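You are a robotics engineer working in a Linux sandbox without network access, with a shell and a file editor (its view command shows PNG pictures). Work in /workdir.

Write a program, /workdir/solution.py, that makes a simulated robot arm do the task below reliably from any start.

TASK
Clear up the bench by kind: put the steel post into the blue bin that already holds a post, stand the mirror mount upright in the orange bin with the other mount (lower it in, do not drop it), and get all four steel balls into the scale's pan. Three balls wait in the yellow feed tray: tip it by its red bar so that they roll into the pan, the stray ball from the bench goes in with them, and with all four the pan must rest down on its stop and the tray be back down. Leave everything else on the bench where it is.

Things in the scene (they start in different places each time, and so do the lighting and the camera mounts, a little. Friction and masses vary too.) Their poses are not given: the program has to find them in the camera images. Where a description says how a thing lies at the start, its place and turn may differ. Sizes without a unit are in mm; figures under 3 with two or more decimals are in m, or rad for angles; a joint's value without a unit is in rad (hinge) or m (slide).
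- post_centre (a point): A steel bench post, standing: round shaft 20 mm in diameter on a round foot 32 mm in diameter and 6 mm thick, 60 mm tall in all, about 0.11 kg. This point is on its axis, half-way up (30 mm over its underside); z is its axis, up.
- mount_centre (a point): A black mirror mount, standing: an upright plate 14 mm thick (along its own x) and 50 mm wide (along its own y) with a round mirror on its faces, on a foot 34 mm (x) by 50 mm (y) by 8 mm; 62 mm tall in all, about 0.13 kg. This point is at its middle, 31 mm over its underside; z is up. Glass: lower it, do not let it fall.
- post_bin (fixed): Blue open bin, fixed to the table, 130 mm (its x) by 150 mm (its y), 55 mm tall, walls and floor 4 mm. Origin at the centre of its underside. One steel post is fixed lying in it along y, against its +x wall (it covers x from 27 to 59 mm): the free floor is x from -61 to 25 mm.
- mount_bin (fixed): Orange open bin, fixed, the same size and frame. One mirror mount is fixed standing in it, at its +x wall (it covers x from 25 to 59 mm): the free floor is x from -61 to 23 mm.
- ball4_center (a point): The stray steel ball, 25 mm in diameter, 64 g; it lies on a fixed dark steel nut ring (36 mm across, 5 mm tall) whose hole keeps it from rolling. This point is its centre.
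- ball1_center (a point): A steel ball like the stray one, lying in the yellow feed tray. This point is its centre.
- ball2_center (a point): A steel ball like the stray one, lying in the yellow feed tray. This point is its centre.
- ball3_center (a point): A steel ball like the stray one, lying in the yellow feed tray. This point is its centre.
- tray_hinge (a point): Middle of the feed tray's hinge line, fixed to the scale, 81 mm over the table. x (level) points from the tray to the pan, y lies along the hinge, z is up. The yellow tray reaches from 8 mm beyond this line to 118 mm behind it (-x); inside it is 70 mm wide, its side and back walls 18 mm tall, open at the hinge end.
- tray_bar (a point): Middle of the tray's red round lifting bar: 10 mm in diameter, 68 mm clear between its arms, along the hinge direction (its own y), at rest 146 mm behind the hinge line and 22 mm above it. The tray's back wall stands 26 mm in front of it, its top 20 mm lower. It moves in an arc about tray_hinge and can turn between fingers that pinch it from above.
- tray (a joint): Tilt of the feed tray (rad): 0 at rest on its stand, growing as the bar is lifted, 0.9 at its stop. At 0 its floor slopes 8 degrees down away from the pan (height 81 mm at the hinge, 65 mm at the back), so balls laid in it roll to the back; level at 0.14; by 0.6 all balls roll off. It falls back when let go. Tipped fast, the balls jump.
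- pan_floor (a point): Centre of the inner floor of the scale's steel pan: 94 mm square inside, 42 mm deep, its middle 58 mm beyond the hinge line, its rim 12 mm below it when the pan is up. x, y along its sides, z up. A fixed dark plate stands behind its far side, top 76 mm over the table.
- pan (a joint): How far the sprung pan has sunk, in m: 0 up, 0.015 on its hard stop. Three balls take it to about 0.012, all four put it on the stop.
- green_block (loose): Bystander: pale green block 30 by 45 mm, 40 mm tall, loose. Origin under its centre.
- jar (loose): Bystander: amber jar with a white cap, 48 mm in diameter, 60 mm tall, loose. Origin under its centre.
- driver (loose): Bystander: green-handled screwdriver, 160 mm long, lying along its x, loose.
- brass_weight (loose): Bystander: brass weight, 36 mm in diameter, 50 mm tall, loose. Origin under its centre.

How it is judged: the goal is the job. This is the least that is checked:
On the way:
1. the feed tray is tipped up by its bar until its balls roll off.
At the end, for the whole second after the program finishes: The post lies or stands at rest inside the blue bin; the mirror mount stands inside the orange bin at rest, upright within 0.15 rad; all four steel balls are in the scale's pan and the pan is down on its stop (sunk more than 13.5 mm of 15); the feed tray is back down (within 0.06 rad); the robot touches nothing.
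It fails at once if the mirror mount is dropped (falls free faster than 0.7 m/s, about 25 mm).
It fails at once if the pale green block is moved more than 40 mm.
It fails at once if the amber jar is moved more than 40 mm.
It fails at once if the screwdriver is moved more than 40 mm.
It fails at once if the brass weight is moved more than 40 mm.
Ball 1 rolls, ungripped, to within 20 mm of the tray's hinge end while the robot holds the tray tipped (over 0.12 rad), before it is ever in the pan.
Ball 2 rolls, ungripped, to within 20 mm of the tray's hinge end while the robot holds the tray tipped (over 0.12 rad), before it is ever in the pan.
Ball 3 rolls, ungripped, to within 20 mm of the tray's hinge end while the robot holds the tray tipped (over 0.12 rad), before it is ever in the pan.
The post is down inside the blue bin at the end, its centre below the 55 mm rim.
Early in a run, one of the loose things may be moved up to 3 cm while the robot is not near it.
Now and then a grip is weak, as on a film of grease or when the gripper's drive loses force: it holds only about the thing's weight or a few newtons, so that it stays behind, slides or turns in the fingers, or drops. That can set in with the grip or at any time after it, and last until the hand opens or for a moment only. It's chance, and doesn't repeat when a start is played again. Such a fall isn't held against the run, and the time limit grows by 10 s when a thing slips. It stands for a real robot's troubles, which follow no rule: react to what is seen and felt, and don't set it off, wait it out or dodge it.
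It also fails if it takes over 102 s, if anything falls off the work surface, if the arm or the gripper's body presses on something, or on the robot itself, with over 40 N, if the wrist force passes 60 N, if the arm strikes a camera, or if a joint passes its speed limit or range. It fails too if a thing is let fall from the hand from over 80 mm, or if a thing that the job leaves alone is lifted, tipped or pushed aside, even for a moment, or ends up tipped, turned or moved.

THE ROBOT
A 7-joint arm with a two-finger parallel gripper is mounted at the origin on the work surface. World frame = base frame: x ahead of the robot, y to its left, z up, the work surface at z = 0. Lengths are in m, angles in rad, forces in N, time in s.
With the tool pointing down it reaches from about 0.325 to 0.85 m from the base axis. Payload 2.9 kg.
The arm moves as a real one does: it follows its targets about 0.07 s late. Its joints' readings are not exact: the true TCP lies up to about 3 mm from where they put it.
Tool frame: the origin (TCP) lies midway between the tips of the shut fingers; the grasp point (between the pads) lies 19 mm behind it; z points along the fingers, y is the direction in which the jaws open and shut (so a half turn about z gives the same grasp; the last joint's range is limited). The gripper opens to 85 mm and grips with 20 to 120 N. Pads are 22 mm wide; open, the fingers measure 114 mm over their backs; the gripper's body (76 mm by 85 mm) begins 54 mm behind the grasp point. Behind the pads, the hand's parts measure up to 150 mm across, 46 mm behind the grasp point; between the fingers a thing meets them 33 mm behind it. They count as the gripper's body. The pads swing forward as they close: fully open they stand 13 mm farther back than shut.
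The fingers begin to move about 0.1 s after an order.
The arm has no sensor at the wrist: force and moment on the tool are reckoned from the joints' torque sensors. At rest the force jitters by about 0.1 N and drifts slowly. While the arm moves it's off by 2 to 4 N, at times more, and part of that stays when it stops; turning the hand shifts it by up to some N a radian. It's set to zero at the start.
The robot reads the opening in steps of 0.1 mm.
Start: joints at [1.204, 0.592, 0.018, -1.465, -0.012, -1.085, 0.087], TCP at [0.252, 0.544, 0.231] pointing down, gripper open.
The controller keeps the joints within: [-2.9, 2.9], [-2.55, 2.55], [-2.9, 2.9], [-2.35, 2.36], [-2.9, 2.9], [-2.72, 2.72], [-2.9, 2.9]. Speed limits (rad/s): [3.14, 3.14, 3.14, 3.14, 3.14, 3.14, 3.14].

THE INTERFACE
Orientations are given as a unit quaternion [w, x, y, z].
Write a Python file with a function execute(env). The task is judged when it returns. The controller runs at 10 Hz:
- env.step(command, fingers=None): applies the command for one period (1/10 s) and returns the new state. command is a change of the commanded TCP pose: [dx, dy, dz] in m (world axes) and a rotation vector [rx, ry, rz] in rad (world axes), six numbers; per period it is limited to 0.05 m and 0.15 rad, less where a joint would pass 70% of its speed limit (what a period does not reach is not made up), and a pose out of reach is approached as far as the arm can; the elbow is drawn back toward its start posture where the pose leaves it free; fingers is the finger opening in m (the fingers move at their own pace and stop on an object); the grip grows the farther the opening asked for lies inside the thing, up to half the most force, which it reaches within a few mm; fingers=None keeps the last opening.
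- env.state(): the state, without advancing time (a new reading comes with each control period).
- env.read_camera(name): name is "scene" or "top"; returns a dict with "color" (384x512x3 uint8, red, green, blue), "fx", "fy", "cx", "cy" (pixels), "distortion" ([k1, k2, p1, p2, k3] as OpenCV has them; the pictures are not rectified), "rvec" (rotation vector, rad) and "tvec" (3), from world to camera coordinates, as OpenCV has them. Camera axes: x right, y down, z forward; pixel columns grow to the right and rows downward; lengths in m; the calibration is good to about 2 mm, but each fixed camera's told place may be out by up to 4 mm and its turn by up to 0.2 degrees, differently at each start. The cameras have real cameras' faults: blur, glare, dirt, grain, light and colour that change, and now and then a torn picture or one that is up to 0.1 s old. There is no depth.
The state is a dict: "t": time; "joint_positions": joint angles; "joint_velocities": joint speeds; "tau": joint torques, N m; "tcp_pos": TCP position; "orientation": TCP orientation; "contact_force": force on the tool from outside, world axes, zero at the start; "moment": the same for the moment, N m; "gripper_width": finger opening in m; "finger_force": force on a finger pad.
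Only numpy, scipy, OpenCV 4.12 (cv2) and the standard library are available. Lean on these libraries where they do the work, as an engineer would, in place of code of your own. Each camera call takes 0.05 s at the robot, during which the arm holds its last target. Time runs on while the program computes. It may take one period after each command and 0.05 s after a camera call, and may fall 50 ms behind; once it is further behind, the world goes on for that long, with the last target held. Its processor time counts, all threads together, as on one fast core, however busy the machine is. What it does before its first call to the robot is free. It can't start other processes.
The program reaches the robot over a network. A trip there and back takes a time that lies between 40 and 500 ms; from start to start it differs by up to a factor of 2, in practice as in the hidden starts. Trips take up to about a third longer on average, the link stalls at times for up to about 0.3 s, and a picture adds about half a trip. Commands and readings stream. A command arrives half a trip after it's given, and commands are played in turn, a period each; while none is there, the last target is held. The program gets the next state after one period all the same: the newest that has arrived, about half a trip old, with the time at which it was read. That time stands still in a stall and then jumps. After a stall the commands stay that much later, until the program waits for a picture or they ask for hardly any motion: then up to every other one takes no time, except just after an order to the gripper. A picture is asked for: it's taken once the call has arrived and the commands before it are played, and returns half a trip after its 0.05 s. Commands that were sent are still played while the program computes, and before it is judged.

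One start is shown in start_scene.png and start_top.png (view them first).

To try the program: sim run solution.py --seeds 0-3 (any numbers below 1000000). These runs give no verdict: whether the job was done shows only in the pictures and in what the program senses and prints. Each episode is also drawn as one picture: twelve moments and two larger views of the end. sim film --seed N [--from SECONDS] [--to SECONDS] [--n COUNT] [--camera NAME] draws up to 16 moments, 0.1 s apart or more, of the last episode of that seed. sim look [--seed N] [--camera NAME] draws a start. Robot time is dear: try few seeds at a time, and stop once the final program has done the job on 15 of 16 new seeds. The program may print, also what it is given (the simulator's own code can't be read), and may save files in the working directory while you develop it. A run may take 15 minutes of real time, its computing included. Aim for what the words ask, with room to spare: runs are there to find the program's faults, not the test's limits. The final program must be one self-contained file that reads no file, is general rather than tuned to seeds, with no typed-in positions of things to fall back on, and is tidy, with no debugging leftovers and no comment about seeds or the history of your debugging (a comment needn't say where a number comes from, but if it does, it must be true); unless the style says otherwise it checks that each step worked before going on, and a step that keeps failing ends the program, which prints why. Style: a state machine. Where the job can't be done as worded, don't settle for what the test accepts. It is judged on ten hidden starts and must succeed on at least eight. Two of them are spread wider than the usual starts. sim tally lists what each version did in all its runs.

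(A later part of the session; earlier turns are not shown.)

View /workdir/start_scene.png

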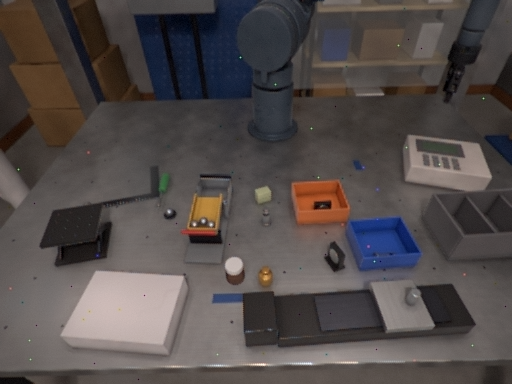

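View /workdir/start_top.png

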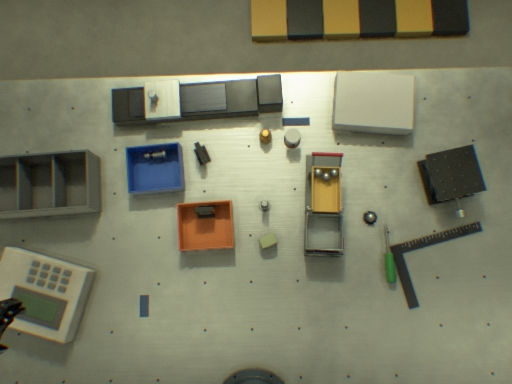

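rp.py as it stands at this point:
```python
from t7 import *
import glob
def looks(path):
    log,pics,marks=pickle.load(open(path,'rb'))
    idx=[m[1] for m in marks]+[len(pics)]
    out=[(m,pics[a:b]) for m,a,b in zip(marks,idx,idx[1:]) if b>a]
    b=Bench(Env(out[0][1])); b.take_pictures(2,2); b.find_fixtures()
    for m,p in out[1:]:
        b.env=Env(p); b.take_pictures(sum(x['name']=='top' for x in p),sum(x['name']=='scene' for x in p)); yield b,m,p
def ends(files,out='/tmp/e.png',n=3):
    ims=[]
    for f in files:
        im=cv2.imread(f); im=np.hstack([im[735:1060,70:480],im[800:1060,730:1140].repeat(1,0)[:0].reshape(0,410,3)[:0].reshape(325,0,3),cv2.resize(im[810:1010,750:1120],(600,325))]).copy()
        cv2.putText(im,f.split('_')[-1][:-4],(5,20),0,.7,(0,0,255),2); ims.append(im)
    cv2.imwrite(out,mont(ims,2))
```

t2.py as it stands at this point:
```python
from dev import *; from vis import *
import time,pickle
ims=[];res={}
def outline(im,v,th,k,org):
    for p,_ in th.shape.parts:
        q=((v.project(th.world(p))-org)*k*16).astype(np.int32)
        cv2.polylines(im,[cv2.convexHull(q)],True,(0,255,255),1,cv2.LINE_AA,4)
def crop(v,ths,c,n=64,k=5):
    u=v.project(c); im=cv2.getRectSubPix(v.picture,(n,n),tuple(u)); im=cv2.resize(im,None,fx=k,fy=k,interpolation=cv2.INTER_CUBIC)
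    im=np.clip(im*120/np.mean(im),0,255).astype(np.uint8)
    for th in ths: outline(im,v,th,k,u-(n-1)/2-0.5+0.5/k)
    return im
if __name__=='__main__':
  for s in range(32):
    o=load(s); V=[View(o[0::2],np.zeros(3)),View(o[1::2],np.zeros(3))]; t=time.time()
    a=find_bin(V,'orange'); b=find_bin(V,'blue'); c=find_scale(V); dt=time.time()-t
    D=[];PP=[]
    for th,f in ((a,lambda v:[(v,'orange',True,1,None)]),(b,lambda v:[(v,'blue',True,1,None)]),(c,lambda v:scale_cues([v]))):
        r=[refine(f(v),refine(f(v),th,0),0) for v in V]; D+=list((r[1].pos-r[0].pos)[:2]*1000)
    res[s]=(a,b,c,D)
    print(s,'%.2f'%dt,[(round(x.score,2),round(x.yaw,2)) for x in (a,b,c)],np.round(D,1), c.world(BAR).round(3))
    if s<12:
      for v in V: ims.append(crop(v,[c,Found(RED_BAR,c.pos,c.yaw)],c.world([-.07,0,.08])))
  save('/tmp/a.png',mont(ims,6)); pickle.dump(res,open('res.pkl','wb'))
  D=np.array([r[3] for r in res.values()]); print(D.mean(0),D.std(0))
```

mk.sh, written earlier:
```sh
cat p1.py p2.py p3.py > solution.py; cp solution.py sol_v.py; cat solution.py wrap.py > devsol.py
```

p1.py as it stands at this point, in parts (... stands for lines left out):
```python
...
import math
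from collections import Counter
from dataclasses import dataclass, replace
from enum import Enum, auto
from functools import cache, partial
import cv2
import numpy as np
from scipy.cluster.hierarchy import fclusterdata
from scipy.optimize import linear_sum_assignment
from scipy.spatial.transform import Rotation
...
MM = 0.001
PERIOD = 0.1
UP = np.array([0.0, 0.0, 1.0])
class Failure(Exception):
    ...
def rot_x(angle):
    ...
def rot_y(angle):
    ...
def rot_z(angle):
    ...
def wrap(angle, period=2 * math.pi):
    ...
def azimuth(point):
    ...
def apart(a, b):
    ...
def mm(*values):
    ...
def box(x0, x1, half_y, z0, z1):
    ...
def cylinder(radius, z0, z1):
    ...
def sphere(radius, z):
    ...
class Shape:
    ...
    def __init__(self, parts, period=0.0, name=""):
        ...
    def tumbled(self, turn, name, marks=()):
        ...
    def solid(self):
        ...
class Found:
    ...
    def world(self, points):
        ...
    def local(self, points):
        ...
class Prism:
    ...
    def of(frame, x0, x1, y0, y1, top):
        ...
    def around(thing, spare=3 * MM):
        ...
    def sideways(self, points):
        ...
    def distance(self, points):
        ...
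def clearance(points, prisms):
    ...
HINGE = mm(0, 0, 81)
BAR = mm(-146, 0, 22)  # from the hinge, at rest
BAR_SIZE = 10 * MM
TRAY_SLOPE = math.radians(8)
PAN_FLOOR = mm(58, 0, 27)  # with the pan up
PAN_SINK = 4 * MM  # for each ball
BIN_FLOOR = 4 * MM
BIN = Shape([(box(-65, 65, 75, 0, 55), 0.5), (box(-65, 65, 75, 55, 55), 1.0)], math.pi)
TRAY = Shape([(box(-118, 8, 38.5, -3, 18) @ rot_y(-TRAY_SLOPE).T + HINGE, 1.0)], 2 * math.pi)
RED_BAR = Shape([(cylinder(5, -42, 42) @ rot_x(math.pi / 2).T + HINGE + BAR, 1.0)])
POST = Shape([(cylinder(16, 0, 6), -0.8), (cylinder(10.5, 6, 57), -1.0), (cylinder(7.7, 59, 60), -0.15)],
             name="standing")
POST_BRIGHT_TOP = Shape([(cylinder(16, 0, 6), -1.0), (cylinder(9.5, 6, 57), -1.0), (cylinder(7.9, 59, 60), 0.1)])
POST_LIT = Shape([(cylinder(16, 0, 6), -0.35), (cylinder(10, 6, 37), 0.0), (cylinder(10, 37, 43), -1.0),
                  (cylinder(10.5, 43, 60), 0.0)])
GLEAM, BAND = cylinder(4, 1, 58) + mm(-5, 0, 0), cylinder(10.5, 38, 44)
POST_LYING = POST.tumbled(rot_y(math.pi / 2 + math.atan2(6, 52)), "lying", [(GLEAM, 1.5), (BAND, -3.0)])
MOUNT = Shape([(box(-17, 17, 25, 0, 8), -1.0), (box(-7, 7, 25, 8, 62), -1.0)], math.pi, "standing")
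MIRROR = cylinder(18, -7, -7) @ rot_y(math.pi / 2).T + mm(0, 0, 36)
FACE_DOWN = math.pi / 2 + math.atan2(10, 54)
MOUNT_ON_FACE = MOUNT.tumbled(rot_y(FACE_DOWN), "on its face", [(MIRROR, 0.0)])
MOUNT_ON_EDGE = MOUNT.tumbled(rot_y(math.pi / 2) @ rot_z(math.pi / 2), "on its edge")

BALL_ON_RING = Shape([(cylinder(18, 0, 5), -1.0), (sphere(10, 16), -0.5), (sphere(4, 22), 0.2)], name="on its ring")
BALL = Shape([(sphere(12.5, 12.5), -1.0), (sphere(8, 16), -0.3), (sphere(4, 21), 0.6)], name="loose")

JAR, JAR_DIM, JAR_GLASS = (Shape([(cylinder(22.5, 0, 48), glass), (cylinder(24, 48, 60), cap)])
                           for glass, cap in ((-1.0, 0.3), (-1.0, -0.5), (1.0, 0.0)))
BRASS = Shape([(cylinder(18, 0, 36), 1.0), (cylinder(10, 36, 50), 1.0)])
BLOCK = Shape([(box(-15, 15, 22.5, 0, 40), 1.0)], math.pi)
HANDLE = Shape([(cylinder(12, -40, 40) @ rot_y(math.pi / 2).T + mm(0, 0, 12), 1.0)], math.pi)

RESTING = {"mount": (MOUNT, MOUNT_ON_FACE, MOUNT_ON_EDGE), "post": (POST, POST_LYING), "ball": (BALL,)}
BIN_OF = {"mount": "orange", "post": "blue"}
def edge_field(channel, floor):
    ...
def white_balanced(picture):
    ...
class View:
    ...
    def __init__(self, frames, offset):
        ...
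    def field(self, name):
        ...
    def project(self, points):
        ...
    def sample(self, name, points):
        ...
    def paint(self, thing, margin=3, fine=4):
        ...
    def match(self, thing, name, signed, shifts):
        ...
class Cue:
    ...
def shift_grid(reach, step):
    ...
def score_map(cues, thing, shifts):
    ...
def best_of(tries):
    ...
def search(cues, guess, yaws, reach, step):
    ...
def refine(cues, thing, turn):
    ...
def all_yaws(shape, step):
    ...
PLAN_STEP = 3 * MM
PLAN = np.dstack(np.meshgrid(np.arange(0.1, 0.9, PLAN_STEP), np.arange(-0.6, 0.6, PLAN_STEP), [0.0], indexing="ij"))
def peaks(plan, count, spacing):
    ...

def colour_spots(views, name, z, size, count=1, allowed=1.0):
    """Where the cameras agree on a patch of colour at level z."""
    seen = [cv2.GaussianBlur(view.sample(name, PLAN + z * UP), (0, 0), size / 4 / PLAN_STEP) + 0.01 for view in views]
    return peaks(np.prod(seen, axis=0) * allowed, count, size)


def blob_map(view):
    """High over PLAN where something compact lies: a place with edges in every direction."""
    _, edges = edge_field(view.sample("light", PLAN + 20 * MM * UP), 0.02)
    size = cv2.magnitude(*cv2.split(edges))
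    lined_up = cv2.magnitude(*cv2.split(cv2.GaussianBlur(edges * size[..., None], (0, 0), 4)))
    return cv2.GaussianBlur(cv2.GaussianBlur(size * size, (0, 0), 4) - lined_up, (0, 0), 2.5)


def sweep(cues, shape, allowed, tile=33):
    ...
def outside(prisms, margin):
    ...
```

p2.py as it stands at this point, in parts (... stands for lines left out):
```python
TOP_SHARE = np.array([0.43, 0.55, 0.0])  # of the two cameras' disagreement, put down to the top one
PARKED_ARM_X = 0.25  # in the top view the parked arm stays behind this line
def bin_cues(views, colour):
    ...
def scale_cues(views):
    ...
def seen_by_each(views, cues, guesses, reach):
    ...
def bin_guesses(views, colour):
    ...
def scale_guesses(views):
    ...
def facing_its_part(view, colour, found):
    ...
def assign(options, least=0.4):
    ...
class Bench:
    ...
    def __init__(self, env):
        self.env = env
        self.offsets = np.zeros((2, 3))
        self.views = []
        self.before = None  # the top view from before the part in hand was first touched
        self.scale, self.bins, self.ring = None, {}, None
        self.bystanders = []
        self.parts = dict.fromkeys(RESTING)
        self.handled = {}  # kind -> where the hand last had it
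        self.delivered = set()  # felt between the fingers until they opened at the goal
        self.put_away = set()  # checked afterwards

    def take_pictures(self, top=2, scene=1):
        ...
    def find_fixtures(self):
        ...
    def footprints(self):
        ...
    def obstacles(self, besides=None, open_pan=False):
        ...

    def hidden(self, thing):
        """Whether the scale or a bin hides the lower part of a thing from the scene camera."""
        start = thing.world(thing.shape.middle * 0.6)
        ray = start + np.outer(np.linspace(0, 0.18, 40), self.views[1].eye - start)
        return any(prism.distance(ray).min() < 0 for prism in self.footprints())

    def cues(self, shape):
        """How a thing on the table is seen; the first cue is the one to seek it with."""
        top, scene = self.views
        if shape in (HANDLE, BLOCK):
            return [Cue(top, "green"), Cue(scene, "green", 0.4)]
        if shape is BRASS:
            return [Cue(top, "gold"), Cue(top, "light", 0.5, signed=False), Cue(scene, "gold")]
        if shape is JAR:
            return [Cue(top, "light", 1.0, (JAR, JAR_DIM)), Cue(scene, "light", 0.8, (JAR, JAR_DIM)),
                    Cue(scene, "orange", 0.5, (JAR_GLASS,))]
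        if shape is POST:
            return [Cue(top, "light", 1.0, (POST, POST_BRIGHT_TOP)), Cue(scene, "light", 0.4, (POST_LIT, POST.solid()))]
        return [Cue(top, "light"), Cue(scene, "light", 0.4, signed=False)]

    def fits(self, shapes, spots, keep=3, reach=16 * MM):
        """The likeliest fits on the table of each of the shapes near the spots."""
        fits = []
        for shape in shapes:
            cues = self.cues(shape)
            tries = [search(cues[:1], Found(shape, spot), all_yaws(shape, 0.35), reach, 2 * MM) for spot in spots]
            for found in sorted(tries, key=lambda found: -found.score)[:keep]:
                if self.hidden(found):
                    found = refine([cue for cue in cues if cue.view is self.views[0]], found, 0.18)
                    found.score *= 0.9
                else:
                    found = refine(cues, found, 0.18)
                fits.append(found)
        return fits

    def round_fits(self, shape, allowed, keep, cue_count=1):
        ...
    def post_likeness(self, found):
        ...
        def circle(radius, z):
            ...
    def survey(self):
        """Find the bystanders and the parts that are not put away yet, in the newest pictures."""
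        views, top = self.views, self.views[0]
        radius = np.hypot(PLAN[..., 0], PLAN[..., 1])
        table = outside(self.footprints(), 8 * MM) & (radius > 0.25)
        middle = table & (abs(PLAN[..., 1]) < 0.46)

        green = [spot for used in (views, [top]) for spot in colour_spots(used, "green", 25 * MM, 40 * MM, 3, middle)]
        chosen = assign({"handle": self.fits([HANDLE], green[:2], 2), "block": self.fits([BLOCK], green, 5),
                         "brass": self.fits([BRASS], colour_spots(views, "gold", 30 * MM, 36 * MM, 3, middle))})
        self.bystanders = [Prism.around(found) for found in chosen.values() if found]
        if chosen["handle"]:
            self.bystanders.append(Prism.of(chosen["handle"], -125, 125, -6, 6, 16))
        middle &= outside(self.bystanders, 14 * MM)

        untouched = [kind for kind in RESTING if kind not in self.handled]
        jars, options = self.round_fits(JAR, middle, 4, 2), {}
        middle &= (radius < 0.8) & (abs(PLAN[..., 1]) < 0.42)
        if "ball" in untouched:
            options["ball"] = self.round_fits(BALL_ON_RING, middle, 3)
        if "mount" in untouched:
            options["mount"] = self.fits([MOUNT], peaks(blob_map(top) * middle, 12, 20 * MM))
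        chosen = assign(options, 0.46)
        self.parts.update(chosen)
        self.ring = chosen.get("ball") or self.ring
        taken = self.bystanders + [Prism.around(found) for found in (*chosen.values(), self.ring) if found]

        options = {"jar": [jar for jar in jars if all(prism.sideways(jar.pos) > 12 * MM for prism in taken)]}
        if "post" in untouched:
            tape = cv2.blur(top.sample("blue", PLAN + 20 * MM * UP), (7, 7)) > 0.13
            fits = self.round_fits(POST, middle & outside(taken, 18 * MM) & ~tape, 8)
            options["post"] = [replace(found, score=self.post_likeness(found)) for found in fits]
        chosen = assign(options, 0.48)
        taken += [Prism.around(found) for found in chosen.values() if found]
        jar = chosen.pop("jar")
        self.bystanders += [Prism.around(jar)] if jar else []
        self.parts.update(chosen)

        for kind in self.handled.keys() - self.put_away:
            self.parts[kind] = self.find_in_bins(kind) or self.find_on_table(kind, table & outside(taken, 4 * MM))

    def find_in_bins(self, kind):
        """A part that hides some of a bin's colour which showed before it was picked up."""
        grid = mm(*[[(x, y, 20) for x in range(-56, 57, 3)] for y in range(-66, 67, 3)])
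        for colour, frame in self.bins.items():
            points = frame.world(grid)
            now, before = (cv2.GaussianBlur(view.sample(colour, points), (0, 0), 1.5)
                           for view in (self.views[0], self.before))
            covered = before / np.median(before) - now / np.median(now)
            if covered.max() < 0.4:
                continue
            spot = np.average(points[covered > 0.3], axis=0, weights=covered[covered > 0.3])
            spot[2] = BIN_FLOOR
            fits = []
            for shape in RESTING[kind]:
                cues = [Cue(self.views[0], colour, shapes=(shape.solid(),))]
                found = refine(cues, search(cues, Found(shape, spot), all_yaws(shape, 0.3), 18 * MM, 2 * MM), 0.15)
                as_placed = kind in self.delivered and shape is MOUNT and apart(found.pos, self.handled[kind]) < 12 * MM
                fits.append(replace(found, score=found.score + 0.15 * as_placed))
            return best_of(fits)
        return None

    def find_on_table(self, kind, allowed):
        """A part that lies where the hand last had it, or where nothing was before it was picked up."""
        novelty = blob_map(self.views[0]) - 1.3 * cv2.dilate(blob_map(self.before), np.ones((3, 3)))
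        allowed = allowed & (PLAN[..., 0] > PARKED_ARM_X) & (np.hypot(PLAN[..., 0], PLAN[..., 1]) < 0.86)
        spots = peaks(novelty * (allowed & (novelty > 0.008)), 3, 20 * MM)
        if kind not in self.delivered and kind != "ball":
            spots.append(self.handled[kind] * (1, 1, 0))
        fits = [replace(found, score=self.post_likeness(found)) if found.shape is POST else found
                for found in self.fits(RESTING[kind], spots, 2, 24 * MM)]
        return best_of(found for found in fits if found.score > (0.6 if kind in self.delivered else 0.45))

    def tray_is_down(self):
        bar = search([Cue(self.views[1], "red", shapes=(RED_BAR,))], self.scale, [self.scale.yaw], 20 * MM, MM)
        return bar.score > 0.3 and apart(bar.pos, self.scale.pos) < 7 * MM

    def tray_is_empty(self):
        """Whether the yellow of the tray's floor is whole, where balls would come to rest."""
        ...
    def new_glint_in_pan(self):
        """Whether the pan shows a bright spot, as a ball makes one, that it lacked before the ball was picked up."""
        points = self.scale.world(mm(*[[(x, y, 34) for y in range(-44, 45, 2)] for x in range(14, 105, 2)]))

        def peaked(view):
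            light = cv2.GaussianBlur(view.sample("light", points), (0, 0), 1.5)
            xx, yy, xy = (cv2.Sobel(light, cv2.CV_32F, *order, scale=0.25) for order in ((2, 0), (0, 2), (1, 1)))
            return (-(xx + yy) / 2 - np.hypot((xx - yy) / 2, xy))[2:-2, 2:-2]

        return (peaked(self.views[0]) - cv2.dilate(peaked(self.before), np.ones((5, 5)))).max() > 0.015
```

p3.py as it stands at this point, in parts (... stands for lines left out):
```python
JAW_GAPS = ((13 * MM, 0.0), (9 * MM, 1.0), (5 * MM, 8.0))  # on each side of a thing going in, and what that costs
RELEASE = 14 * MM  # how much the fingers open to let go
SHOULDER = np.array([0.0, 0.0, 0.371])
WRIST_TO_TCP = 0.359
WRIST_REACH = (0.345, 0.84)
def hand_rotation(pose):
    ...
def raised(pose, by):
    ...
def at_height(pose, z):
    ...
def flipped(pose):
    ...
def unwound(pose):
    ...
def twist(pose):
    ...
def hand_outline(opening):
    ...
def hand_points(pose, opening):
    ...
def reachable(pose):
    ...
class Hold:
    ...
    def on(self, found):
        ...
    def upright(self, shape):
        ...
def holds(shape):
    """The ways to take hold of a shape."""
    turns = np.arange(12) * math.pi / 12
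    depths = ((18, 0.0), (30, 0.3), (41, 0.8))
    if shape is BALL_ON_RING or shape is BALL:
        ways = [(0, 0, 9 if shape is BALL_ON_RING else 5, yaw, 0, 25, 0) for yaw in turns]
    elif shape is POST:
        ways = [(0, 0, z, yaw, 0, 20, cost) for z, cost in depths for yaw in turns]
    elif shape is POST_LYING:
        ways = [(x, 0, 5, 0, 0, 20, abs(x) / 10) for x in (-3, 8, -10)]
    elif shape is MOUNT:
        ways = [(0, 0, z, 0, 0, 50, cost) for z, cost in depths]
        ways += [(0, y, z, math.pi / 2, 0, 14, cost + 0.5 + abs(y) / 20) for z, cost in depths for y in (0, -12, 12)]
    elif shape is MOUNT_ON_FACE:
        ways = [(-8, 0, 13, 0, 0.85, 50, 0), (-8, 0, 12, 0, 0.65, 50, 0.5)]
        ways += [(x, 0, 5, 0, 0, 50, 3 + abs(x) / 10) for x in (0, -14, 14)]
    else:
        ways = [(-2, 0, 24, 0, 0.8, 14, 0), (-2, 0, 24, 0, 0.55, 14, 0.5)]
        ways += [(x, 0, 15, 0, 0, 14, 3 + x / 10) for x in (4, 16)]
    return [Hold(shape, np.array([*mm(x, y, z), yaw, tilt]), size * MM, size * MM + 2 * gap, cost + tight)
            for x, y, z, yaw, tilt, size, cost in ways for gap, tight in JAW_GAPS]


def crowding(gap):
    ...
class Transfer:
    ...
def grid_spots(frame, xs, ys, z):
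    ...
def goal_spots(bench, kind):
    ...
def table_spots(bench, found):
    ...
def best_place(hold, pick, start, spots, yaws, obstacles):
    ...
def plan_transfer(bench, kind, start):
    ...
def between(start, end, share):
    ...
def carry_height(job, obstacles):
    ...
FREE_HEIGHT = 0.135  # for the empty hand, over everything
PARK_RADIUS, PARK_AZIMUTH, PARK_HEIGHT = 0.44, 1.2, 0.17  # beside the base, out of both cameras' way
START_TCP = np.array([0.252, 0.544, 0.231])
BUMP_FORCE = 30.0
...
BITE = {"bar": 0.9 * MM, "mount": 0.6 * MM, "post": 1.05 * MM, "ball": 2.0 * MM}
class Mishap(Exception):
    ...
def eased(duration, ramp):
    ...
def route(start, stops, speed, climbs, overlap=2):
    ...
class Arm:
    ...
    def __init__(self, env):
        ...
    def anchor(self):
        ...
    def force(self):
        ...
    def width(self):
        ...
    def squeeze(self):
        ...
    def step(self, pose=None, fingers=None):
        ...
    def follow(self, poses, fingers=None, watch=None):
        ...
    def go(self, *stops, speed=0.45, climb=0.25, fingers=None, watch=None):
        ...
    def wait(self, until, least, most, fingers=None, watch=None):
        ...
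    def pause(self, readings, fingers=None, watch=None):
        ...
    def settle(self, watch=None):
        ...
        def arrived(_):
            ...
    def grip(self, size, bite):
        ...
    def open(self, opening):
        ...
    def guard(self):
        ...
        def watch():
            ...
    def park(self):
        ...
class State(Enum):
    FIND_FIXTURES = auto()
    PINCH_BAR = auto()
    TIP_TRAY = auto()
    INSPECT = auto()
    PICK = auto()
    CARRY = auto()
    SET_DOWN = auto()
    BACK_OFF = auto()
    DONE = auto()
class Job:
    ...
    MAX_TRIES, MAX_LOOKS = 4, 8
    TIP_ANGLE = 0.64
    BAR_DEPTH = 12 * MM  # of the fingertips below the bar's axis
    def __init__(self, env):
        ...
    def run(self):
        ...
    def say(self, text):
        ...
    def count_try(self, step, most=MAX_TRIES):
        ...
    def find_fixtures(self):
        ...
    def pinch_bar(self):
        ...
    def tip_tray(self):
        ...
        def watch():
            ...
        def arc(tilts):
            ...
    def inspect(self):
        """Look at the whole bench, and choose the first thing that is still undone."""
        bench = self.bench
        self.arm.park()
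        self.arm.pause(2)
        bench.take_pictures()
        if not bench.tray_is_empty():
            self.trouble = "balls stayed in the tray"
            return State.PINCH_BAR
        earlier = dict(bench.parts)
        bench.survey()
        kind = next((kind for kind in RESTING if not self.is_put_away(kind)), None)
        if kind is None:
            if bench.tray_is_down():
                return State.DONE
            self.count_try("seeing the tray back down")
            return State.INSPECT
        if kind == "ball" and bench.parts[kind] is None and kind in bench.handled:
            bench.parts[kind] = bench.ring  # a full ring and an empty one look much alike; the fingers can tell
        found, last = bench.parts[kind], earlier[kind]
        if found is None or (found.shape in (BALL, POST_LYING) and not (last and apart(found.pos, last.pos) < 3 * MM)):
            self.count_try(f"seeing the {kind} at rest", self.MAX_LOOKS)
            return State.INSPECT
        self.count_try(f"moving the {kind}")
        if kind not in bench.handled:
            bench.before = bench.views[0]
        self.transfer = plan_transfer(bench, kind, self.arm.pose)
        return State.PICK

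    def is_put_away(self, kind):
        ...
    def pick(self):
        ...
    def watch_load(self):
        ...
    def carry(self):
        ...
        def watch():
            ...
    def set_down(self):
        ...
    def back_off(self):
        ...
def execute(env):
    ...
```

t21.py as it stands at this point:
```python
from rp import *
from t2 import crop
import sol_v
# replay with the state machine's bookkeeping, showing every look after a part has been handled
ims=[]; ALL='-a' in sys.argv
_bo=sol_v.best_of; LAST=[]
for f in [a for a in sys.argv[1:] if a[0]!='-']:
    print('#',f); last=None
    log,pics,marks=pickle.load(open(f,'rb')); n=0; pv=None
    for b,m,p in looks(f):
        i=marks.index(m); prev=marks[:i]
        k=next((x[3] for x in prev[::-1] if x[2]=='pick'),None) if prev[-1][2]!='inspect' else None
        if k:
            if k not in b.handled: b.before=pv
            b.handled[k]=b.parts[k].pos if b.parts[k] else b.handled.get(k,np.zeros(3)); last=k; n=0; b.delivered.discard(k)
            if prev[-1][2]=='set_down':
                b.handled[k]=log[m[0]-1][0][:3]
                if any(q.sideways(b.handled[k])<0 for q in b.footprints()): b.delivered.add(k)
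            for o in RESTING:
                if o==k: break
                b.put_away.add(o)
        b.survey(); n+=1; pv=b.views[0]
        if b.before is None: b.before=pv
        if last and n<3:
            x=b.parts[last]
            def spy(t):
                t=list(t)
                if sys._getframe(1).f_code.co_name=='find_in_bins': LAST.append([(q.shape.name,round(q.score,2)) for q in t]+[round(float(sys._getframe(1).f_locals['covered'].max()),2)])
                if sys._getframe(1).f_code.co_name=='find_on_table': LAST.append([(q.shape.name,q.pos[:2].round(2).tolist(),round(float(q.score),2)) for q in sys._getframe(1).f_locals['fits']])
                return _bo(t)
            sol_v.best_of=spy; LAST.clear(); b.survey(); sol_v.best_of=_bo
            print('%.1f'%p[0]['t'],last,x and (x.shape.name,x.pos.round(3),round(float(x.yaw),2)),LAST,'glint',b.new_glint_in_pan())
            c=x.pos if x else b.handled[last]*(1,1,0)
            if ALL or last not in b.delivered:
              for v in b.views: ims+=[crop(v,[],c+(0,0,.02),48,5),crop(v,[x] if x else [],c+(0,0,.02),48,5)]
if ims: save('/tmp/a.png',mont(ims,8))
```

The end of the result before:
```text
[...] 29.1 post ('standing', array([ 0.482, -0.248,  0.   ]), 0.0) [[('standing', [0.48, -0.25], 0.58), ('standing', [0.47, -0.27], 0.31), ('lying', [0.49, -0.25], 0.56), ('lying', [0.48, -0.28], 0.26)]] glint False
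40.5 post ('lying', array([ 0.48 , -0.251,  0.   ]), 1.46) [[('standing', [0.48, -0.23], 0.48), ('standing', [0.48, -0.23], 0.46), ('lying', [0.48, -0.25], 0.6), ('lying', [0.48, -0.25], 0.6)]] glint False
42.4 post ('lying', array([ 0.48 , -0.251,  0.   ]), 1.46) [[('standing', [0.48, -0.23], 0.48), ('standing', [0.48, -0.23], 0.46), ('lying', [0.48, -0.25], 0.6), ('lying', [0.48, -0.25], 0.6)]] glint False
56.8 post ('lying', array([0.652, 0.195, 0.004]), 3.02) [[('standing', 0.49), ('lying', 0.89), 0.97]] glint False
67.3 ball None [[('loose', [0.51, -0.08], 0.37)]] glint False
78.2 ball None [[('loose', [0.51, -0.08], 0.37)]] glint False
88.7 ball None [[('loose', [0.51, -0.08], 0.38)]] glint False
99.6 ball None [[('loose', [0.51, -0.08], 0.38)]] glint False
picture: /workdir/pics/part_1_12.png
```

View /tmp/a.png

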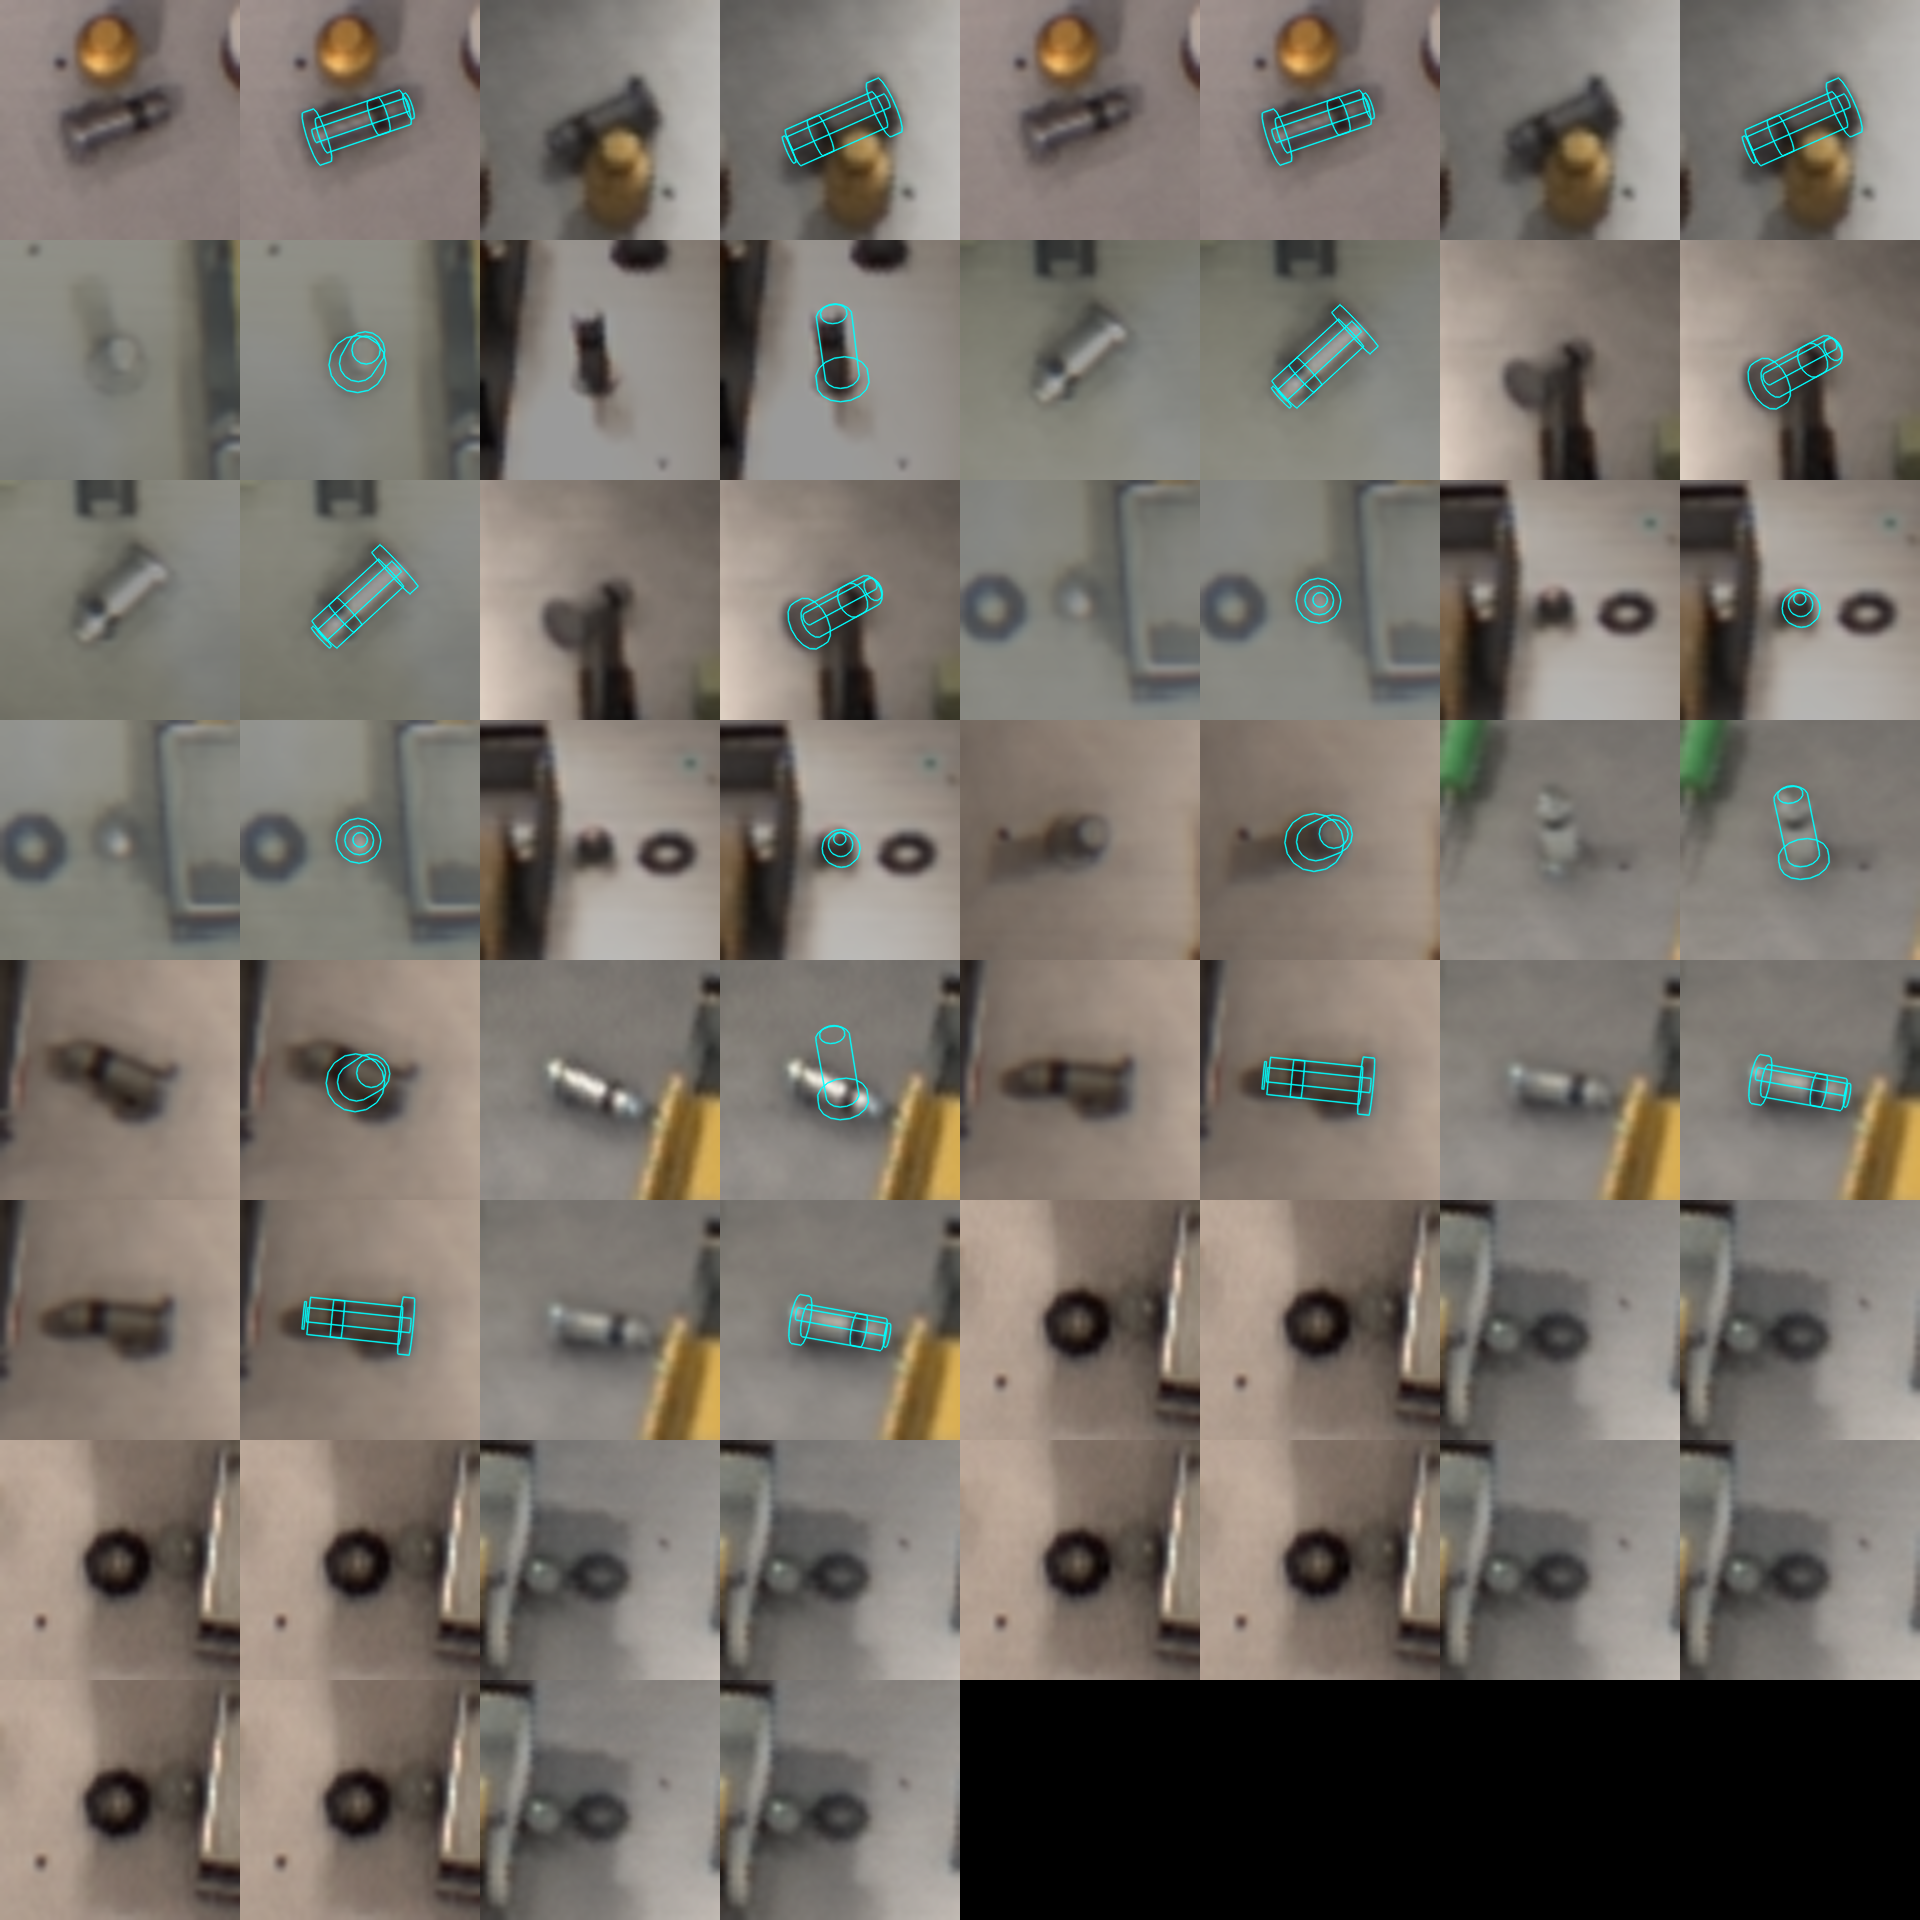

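```bash
cd /workdir && cat > t23.py <<'E'
from rp import *
from t2 import crop
ims=[]
for f,kind,i0,i1,c in (('r995133507','post',0,1,(.6,.06)),('r38262782','ball',-3,-1,(.42,-.2)),('r78907609','ball',-5,-1,(.5,-.07)),('r469558426','post',3,4,(.47,.26))):
    L=[list(b.views) for b,m,p in looks(f'runs/{f}.pkl')]
    for a,n in zip(L[i0],L[i1]):
        d=n.maps['light']-a.maps['light']; d-=np.median(d)
        ims.append(cv2.cvtColor(np.clip(128+d*400,0,255).astype(np.uint8),cv2.COLOR_GRAY2RGB))
save('/tmp/a.png',mont(ims,4))
E
python t23.py
```

View /tmp/a.png

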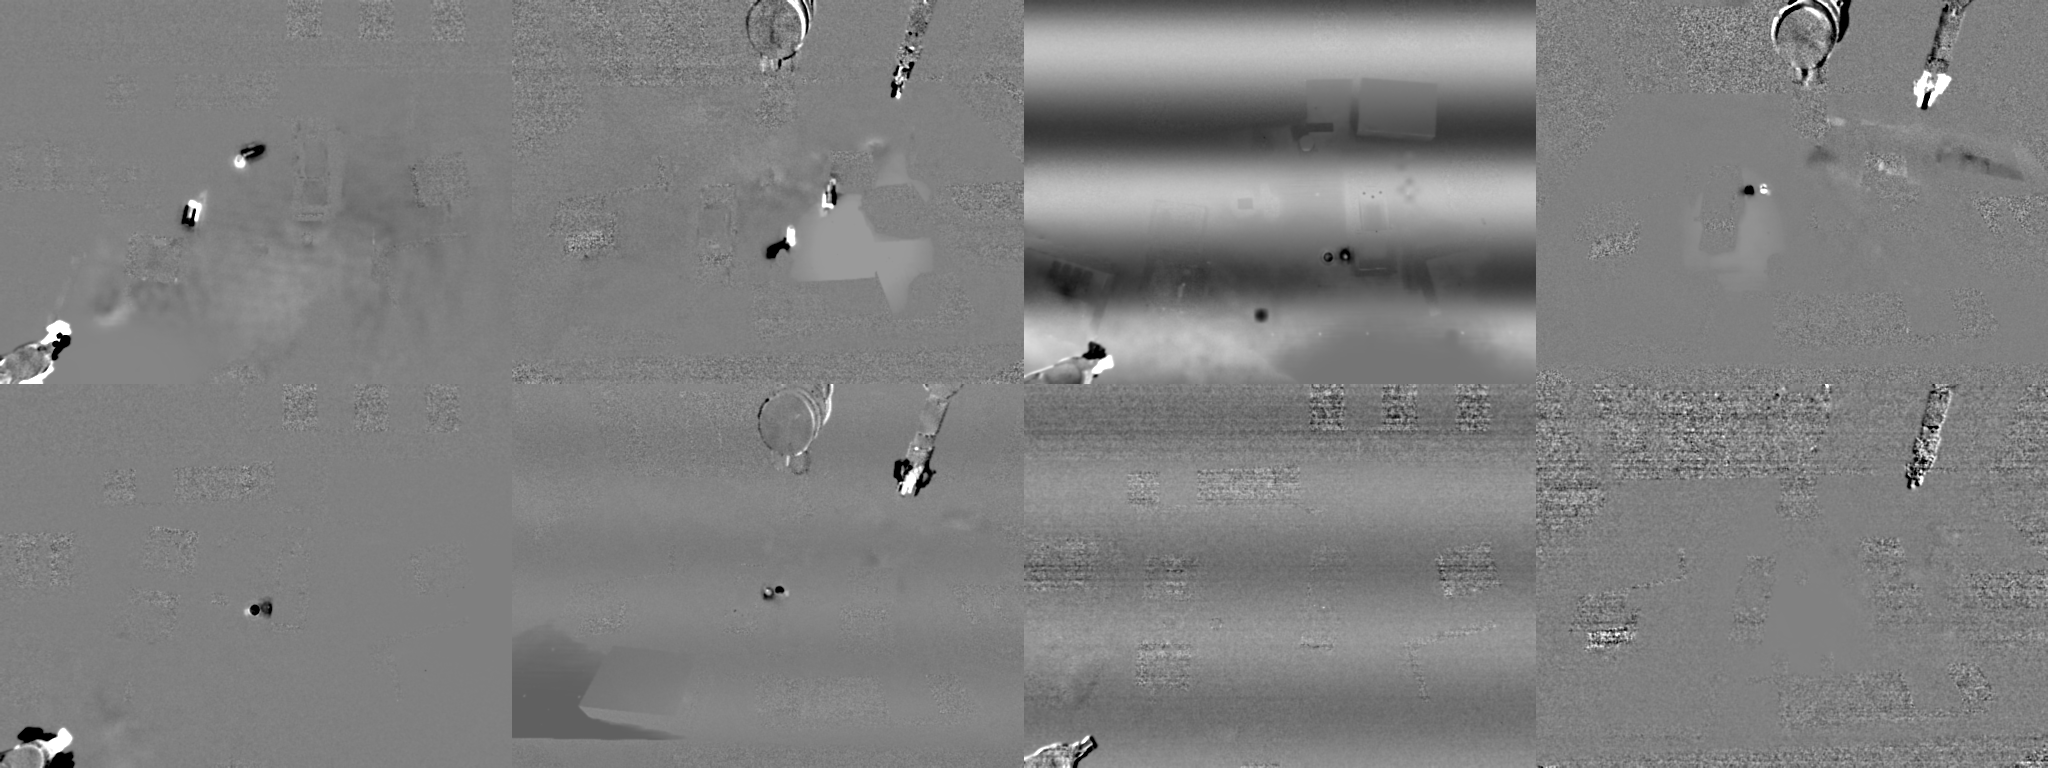

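```bash
cd /workdir && cat > ed.py <<'E'
def sub(path, pairs):
    s=open(path).read()
    for a,b in pairs:
        assert s.count(a)==1,(path,a,s.count(a))
        s=s.replace(a,b)
    open(path,'w').write(s)
def span(path,a,b,new):
    s=open(path).read(); i=s.index(a); j=s.index(b,i)
    open(path,'w').write(s[:i]+new+s[j:])
E
python - <<'E'
from ed import *
sub('p1.py',[('def blob_map(view):','def blob_map(view, name):'),('view.sample("light", PLAN + 20 * MM * UP), 0.02)','view.sample(name, PLAN + 20 * MM * UP), 0.02)')])
span('p2.py','    def find_on_table','    def tray_is_down','''    def find_on_table(self, kind, table, taken):
        """A part that lies where the pictures have changed since it was picked up, or where the hand last had it."""
        for view, before in zip(self.views, self.before):
            view.maps["change"] = view.maps["light"] - before.maps["light"]
        table = table & (PLAN[..., 0] > PARKED_ARM_X) & (np.hypot(PLAN[..., 0], PLAN[..., 1]) < 0.86)
        spots = peaks(blob_map(self.views[0], "change") * (table & outside(taken, 0.0)), 4, 15 * MM)
        fits = self.fits(RESTING[kind], spots, 2, 24 * MM, "change")
        if kind not in self.delivered and kind != "ball":
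            fits += self.fits(RESTING[kind], [self.handled[kind] * (1, 1, 0)], 1, 24 * MM)
        least = 0.6 if kind in self.delivered else 0.42
        return best_of(found for found in fits if found.score > least and clearance(found.pos[None], taken) > 5 * MM)

''')
sub('p2.py',[
('self.find_on_table(kind, table & outside(taken, 4 * MM))','self.find_on_table(kind, table, taken)'),
('blob_map(top) * middle','blob_map(top, "light") * middle'),
('(self.views[0], self.before))','(self.views[0], self.before[0]))'),
('peaked(self.before)','peaked(self.before[0])'),
("self.before = None  # the top view from","self.before = []  # the views from"),
('    def cues(self, shape):','    def cues(self, shape, light="light"):'),
('''            return [Cue(top, "light", 1.0, (POST, POST_BRIGHT_TOP)), Cue(scene, "light", 0.4, (POST_LIT, POST.solid()))]
        return [Cue(top, "light"), Cue(scene, "light", 0.4, signed=False)]''',
'''            return [Cue(top, light, 1.0, (POST, POST_BRIGHT_TOP)), Cue(scene, light, 0.4, (POST_LIT, POST.solid()))]
        if shape is BALL:
            return [Cue(top, light, 1.0, (BALL, BALL_DIM)), Cue(scene, light, 0.7, (BALL, BALL_DIM))]
        return [Cue(top, light), Cue(scene, light, 0.4, signed=False)]'''),
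('keep=3, reach=16 * MM):','keep=3, reach=16 * MM, light="light"):'),
('            cues = self.cues(shape)\n','            cues = self.cues(shape, light)\n'),
])
sub('p1.py',[('name="loose")\n','name="loose")\nBALL_DIM = Shape([(sphere(12.5, 12.5), -1.0), (sphere(3, 21), -0.5)])\n')])
sub('p3.py',[('bench.before = bench.views[0]','bench.before = bench.views'),
('''    if shape is BALL_ON_RING or shape is BALL:
        ways = [(0, 0, 9 if shape is BALL_ON_RING else 5, yaw, 0, 25, 0) for yaw in turns]
''','''    if shape is BALL_ON_RING:
        ways = [(0, 0, 9, yaw, 0, 25, 0) for yaw in turns]
    elif shape is BALL:
        ways = [(-5 * math.sin(tilt) * math.cos(yaw), -5 * math.sin(tilt) * math.sin(yaw), 7 + 3 * abs(tilt),
                 yaw, tilt, 25, 4 * abs(tilt)) for yaw in turns for tilt in (0, -0.3, 0.3)]
'''),
('ways = [(x, 0, 5, 0, 0, 20, abs(x) / 10) for x in (-3, 8, -10)]','ways = [(x, 0, 5, 0, 0, 20, abs(x) / 10) for x in (-3, 8, -10, 18)] + [(0, 0, 6, math.pi / 2, 0, 61, 6)]'),
])
E
sh mk.sh; sed -i 's/pv=b.views\[0\]/pv=b.views/' t21.py; python t21.py runs/r995133507.pkl runs/r38262782.pkl runs/r78907609.pkl runs/r469558426.pkl runs/r456853294.pkl runs/r464598987.pkl runs/r231854286.pkl runs/r230208824.pkl runs/r228574500.pkl runs/r227430739.pkl | sed "s/'//g; s/array//g"| cut -c1-420
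```

```text
# runs/r995133507.pkl
15.2 post (lying, ([ 0.696, -0.032,  0.   ]), 5.1) [[(standing, [0.71, -0.05], 0.58), (standing, [0.5, 0.16], 0.4), (lying, [0.7, -0.03], 0.63), (lying, [0.7, -0.03], 0.63), (standing, [0.68, -0.01], 0.49), (lying, [0.69, -0.01], 0.43)]] glint False
17.4 post (lying, ([ 0.696, -0.032,  0.   ]), 5.1) [[(standing, [0.71, -0.05], 0.57), (standing, [0.5, 0.16], 0.39), (lying, [0.7, -0.03], 0.62), (lying, [0.7, -0.03], 0.62), (standing, [0.68, -0.01], 0.49), (lying, [0.69, -0.01], 0.43)]] glint False
# runs/r38262782.pkl
14.7 post (standing, ([ 0.531, -0.175,  0.   ]), 0.0) [[(standing, [0.56, -0.17], 0.36), (standing, [0.24, 0.49], 0.2), (lying, [0.54, -0.15], 0.34), (lying, [0.23, 0.49], 0.13), (standing, [0.53, -0.17], 0.7), (lying, [0.53, -0.18], 0.4)]] glint False
25.5 post (lying, ([ 0.484, -0.005,  0.   ]), 2.3) [[(standing, [0.49, 0.02], 0.36), (standing, [0.74, -0.1], 0.33), (lying, [0.48, -0.01], 0.65), (lying, [0.54, -0.16], 0.24), (standing, [0.52, -0.17], 0.05), (lying, [0.55, -0.15], 0.1)]] glint False
27.4 post (lying, ([ 0.484, -0.005,  0.   ]), 2.3) [[(standing, [0.49, 0.02], 0.37), (standing, [0.56, -0.16], 0.22), (lying, [0.48, -0.0], 0.66), (lying, [0.54, -0.16], 0.25), (standing, [0.51, -0.17], 0.04), (lying, [0.51, -0.16], 0.06)]] glint False
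40.6 post (lying, ([0.318, 0.256, 0.004]), 2.95) [[(standing, 0.45), (lying, 0.77), 0.88]] glint False
51.7 ball (loose, ([0.254, 0.033, 0.   ]), 0.0) [[(loose, [0.25, 0.03], 0.52), (loose, [0.42, -0.15], 0.32)]] glint False
53.4 ball (loose, ([0.258, 0.031, 0.   ]), 0.0) [[(loose, [0.26, 0.03], 0.52), (loose, [0.42, -0.15], 0.33)]] glint False
# runs/r78907609.pkl
18.4 post (standing, ([ 0.467, -0.297,  0.   ]), 0.0) [[(standing, [0.47, -0.3], 0.62), (standing, [0.86, -0.03], 0.23), (lying, [0.47, -0.28], 0.43), (lying, [0.59, 0.53], 0.26), (standing, [0.47, -0.3], 0.74), (lying, [0.47, -0.28], 0.4)]] glint False
29.1 post (lying, ([ 0.486, -0.248,  0.   ]), 1.17) [[(standing, [0.48, -0.24], 0.54), (standing, [0.47, -0.27], 0.4), (lying, [0.49, -0.25], 0.55), (lying, [0.84, -0.01], 0.25), (standing, [0.47, -0.27], 0.48), (lying, [0.48, -0.28], 0.26)]] glint False
40.5 post (lying, ([ 0.48 , -0.251,  0.   ]), 1.46) [[(standing, [0.48, -0.23], 0.55), (standing, [0.86, -0.03], 0.21), (lying, [0.48, -0.25], 0.57), (lying, [0.84, -0.02], 0.23), (standing, [0.48, -0.23], 0.56), (lying, [0.48, -0.25], 0.59)]] glint False
42.4 post (lying, ([ 0.48 , -0.251,  0.   ]), 1.46) [[(standing, [0.48, -0.28], 0.48), (standing, [0.48, -0.23], 0.54), (lying, [0.48, -0.25], 0.57), (lying, [0.48, -0.25], 0.57), (standing, [0.48, -0.23], 0.55), (lying, [0.48, -0.25], 0.6)]] glint False
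56.8 post (lying, ([0.652, 0.195, 0.004]), 3.02) [[(standing, 0.49), (lying, 0.89), 0.97]] glint False
67.3 ball None [[(loose, [0.5, -0.04], 0.78), (loose, [0.88, -0.0], 0.28)]] glint False
78.2 ball None [[(loose, [0.5, -0.04], 0.78), (loose, [0.68, 0.52], 0.28)]] glint False
88.7 ball None [[(loose, [0.5, -0.04], 0.77), (loose, [0.68, 0.52], 0.24)]] glint False
99.6 ball None [[(loose, [0.5, -0.04], 0.77), (loose, [0.63, 0.53], 0.29)]] glint False
# runs/r469558426.pkl
29.7 mount (standing, ([ 0.428, -0.266,  0.   ]), 2.19) [[(standing, [0.42, -0.27], 0.45), (standing, [0.42, -0.27], 0.45), (on its face, [0.43, -0.28], 0.34), (on its face, [0.42, -0.26], 0.26), (on its edge, [0.42, -0.24], 0.29), (on its edge, [0.41, -0.29], 0.3), (standing, [0.43, -0.27], 0.86), (on its face, [0.44, -0.28], 0.34), (on its edge, [0.44, -0.27], 0.43)]] glint False
44.7 mount (standing, ([0.572, 0.254, 0.004]), -0.02) [[(standing, 0.96), (on its face, 0.36), (on its edge, 0.69), 0.96]] glint False
55.5 post (lying, ([0.468, 0.261, 0.   ]), 1.84) [[(standing, [0.46, 0.27], 0.41), (standing, [0.66, -0.51], 0.22), (lying, [0.47, 0.26], 0.51), (lying, [0.84, -0.0], 0.29), (standing, [0.64, 0.05], 0.2), (lying, [0.61, 0.08], 0.21)]] glint False
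57.2 post (lying, ([0.469, 0.261, 0.   ]), 1.84) [[(standing, [0.46, 0.27], 0.4), (standing, [0.59, -0.51], 0.26), (lying, [0.47, 0.26], 0.52), (lying, [0.84, -0.0], 0.32), (standing, [0.59, 0.05], 0.22), (lying, [0.59, 0.07], 0.21)]] glint False
# runs/r456853294.pkl
27.7 mount (standing, ([0.69 , 0.149, 0.   ]), 0.56) [[(standing, [0.7, 0.16], 0.51), (standing, [0.68, 0.15], 0.41), (on its face, [0.67, 0.14], 0.32), (on its face, [0.67, 0.14], 0.32), (on its edge, [0.69, 0.15], 0.54), (on its edge, [0.69, 0.15], 0.54), (standing, [0.69, 0.15], 0.56), (on its face, [0.67, 0.14], 0.41), (on its edge, [0.69, 0.15], 0.52)]] glint False
40.0 mount (on its face, ([0.639, 0.088, 0.   ]), 1.31) [[(standing, [0.61, 0.08], 0.41), (standing, [0.63, 0.07], 0.52), (on its face, [0.64, 0.09], 0.84), (on its face, [0.64, 0.09], 0.84), (on its edge, [0.62, 0.09], 0.46), (on its edge, [0.66, 0.08], 0.43), (standing, [0.62, 0.07], 0.55), (on its face, [0.64, 0.09], 0.93), (on its edge, [0.63, 0.07], 0.56)]] glint False
42.0 mount (on its face, ([0.639, 0.088, 0.   ]), 1.31) [[(standing, [0.61, 0.08], 0.42), (standing, [0.63, 0.07], 0.52), (on its face, [0.64, 0.09], 0.84), (on its face, [0.64, 0.09], 0.84), (on its edge, [0.62, 0.09], 0.47), (on its edge, [0.66, 0.08], 0.43), (standing, [0.62, 0.07], 0.55), (on its face, [0.64, 0.09], 0.93), (on its edge, [0.63, 0.07], 0.56)]] glint False
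# runs/r464598987.pkl
29.0 mount (standing, ([ 0.483, -0.084,  0.   ]), 2.39) [[(standing, [0.47, -0.11], 0.43), (standing, [0.61, -0.52], 0.13), (on its face, [0.48, -0.07], 0.28), (on its face, [0.68, 0.52], 0.11), (on its edge, [0.49, -0.1], 0.39), (on its edge, [0.63, -0.51], 0.14), (standing, [0.48, -0.08], 0.54), (on its face, [0.45, -0.1], 0.35), (on its edge, [0.48, -0.08], 0.44)]] glint False
45.1 mount (on its face, ([0.486, 0.141, 0.   ]), 5.54) [[(standing, [0.47, 0.16], 0.42), (standing, [0.47, -0.03], 0.39), (on its face, [0.49, 0.14], 0.81), (on its face, [0.5, -0.03], 0.22), (on its edge, [0.48, 0.16], 0.52), (on its edge, [0.5, -0.08], 0.32), (standing, [0.44, -0.05], 0.42), (on its face, [0.44, -0.03], 0.21), (on its edge, [0.44, -0.04], 0.33)]] glint False
58.1 mount (on its face, ([0.486, 0.141, 0.   ]), 5.54) [[(standing, [0.47, 0.16], 0.43), (standing, [0.47, -0.03], 0.39), (on its face, [0.49, 0.14], 0.81), (on its face, [0.5, -0.03], 0.22), (on its edge, [0.48, 0.16], 0.52), (on its edge, [0.5, -0.08], 0.33), (standing, [0.47, 0.15], 0.42), (on its face, [0.49, 0.14], 0.81), (on its edge, [0.48, 0.16], 0.52)]] glint False
# runs/r231854286.pkl
29.9 mount (standing, ([0.509, 0.322, 0.004]), 3.02) [[(standing, 0.96), (on its face, 0.44), (on its edge, 0.71), 0.99]] glint False
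42.5 post (standing, ([0.32 , 0.294, 0.004]), 0.0) [[(standing, 0.93), (lying, 0.58), 0.86]] glint False
55.6 ball None [[(loose, [0.24, -0.44], 0.41), (loose, [0.23, -0.6], 0.39)]] glint True
# runs/r230208824.pkl
30.9 mount (standing, ([0.68 , 0.175, 0.004]), 2.98) [[(standing, 0.85), (on its face, 0.45), (on its edge, 0.55), 0.78]] glint False
43.3 post (standing, ([0.525, 0.268, 0.004]), 0.0) [[(standing, 0.83), (lying, 0.52), 0.84]] glint False
54.8 ball None [[(loose, [0.27, -0.5], 0.42), (loose, [0.23, -0.25], 0.38)]] glint True
# runs/r228574500.pkl
29.0 mount (standing, ([0.289, 0.318, 0.004]), 3.05) [[(standing, 0.93), (on its face, 0.43), (on its edge, 0.61), 0.82]] glint False
41.9 post (standing, ([0.508, 0.276, 0.004]), 0.0) [[(standing, 0.87), (lying, 0.58), 1.34]] glint False
54.1 ball None [[(loose, [0.27, -0.17], 0.41), (loose, [0.27, -0.17], 0.41)]] glint True
# runs/r227430739.pkl
29.1 mount (standing, ([0.501, 0.244, 0.004]), -0.02) [[(standing, 0.96), (on its face, 0.36), (on its edge, 0.68), 0.97]] glint False
41.1 post (standing, ([0.676, 0.168, 0.004]), 0.0) [[(standing, 0.9), (lying, 0.57), 0.79]] glint False
52.9 ball None [[(loose, [0.31, -0.58], 0.42), (loose, [0.36, -0.13], 0.45)]] glint True
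```

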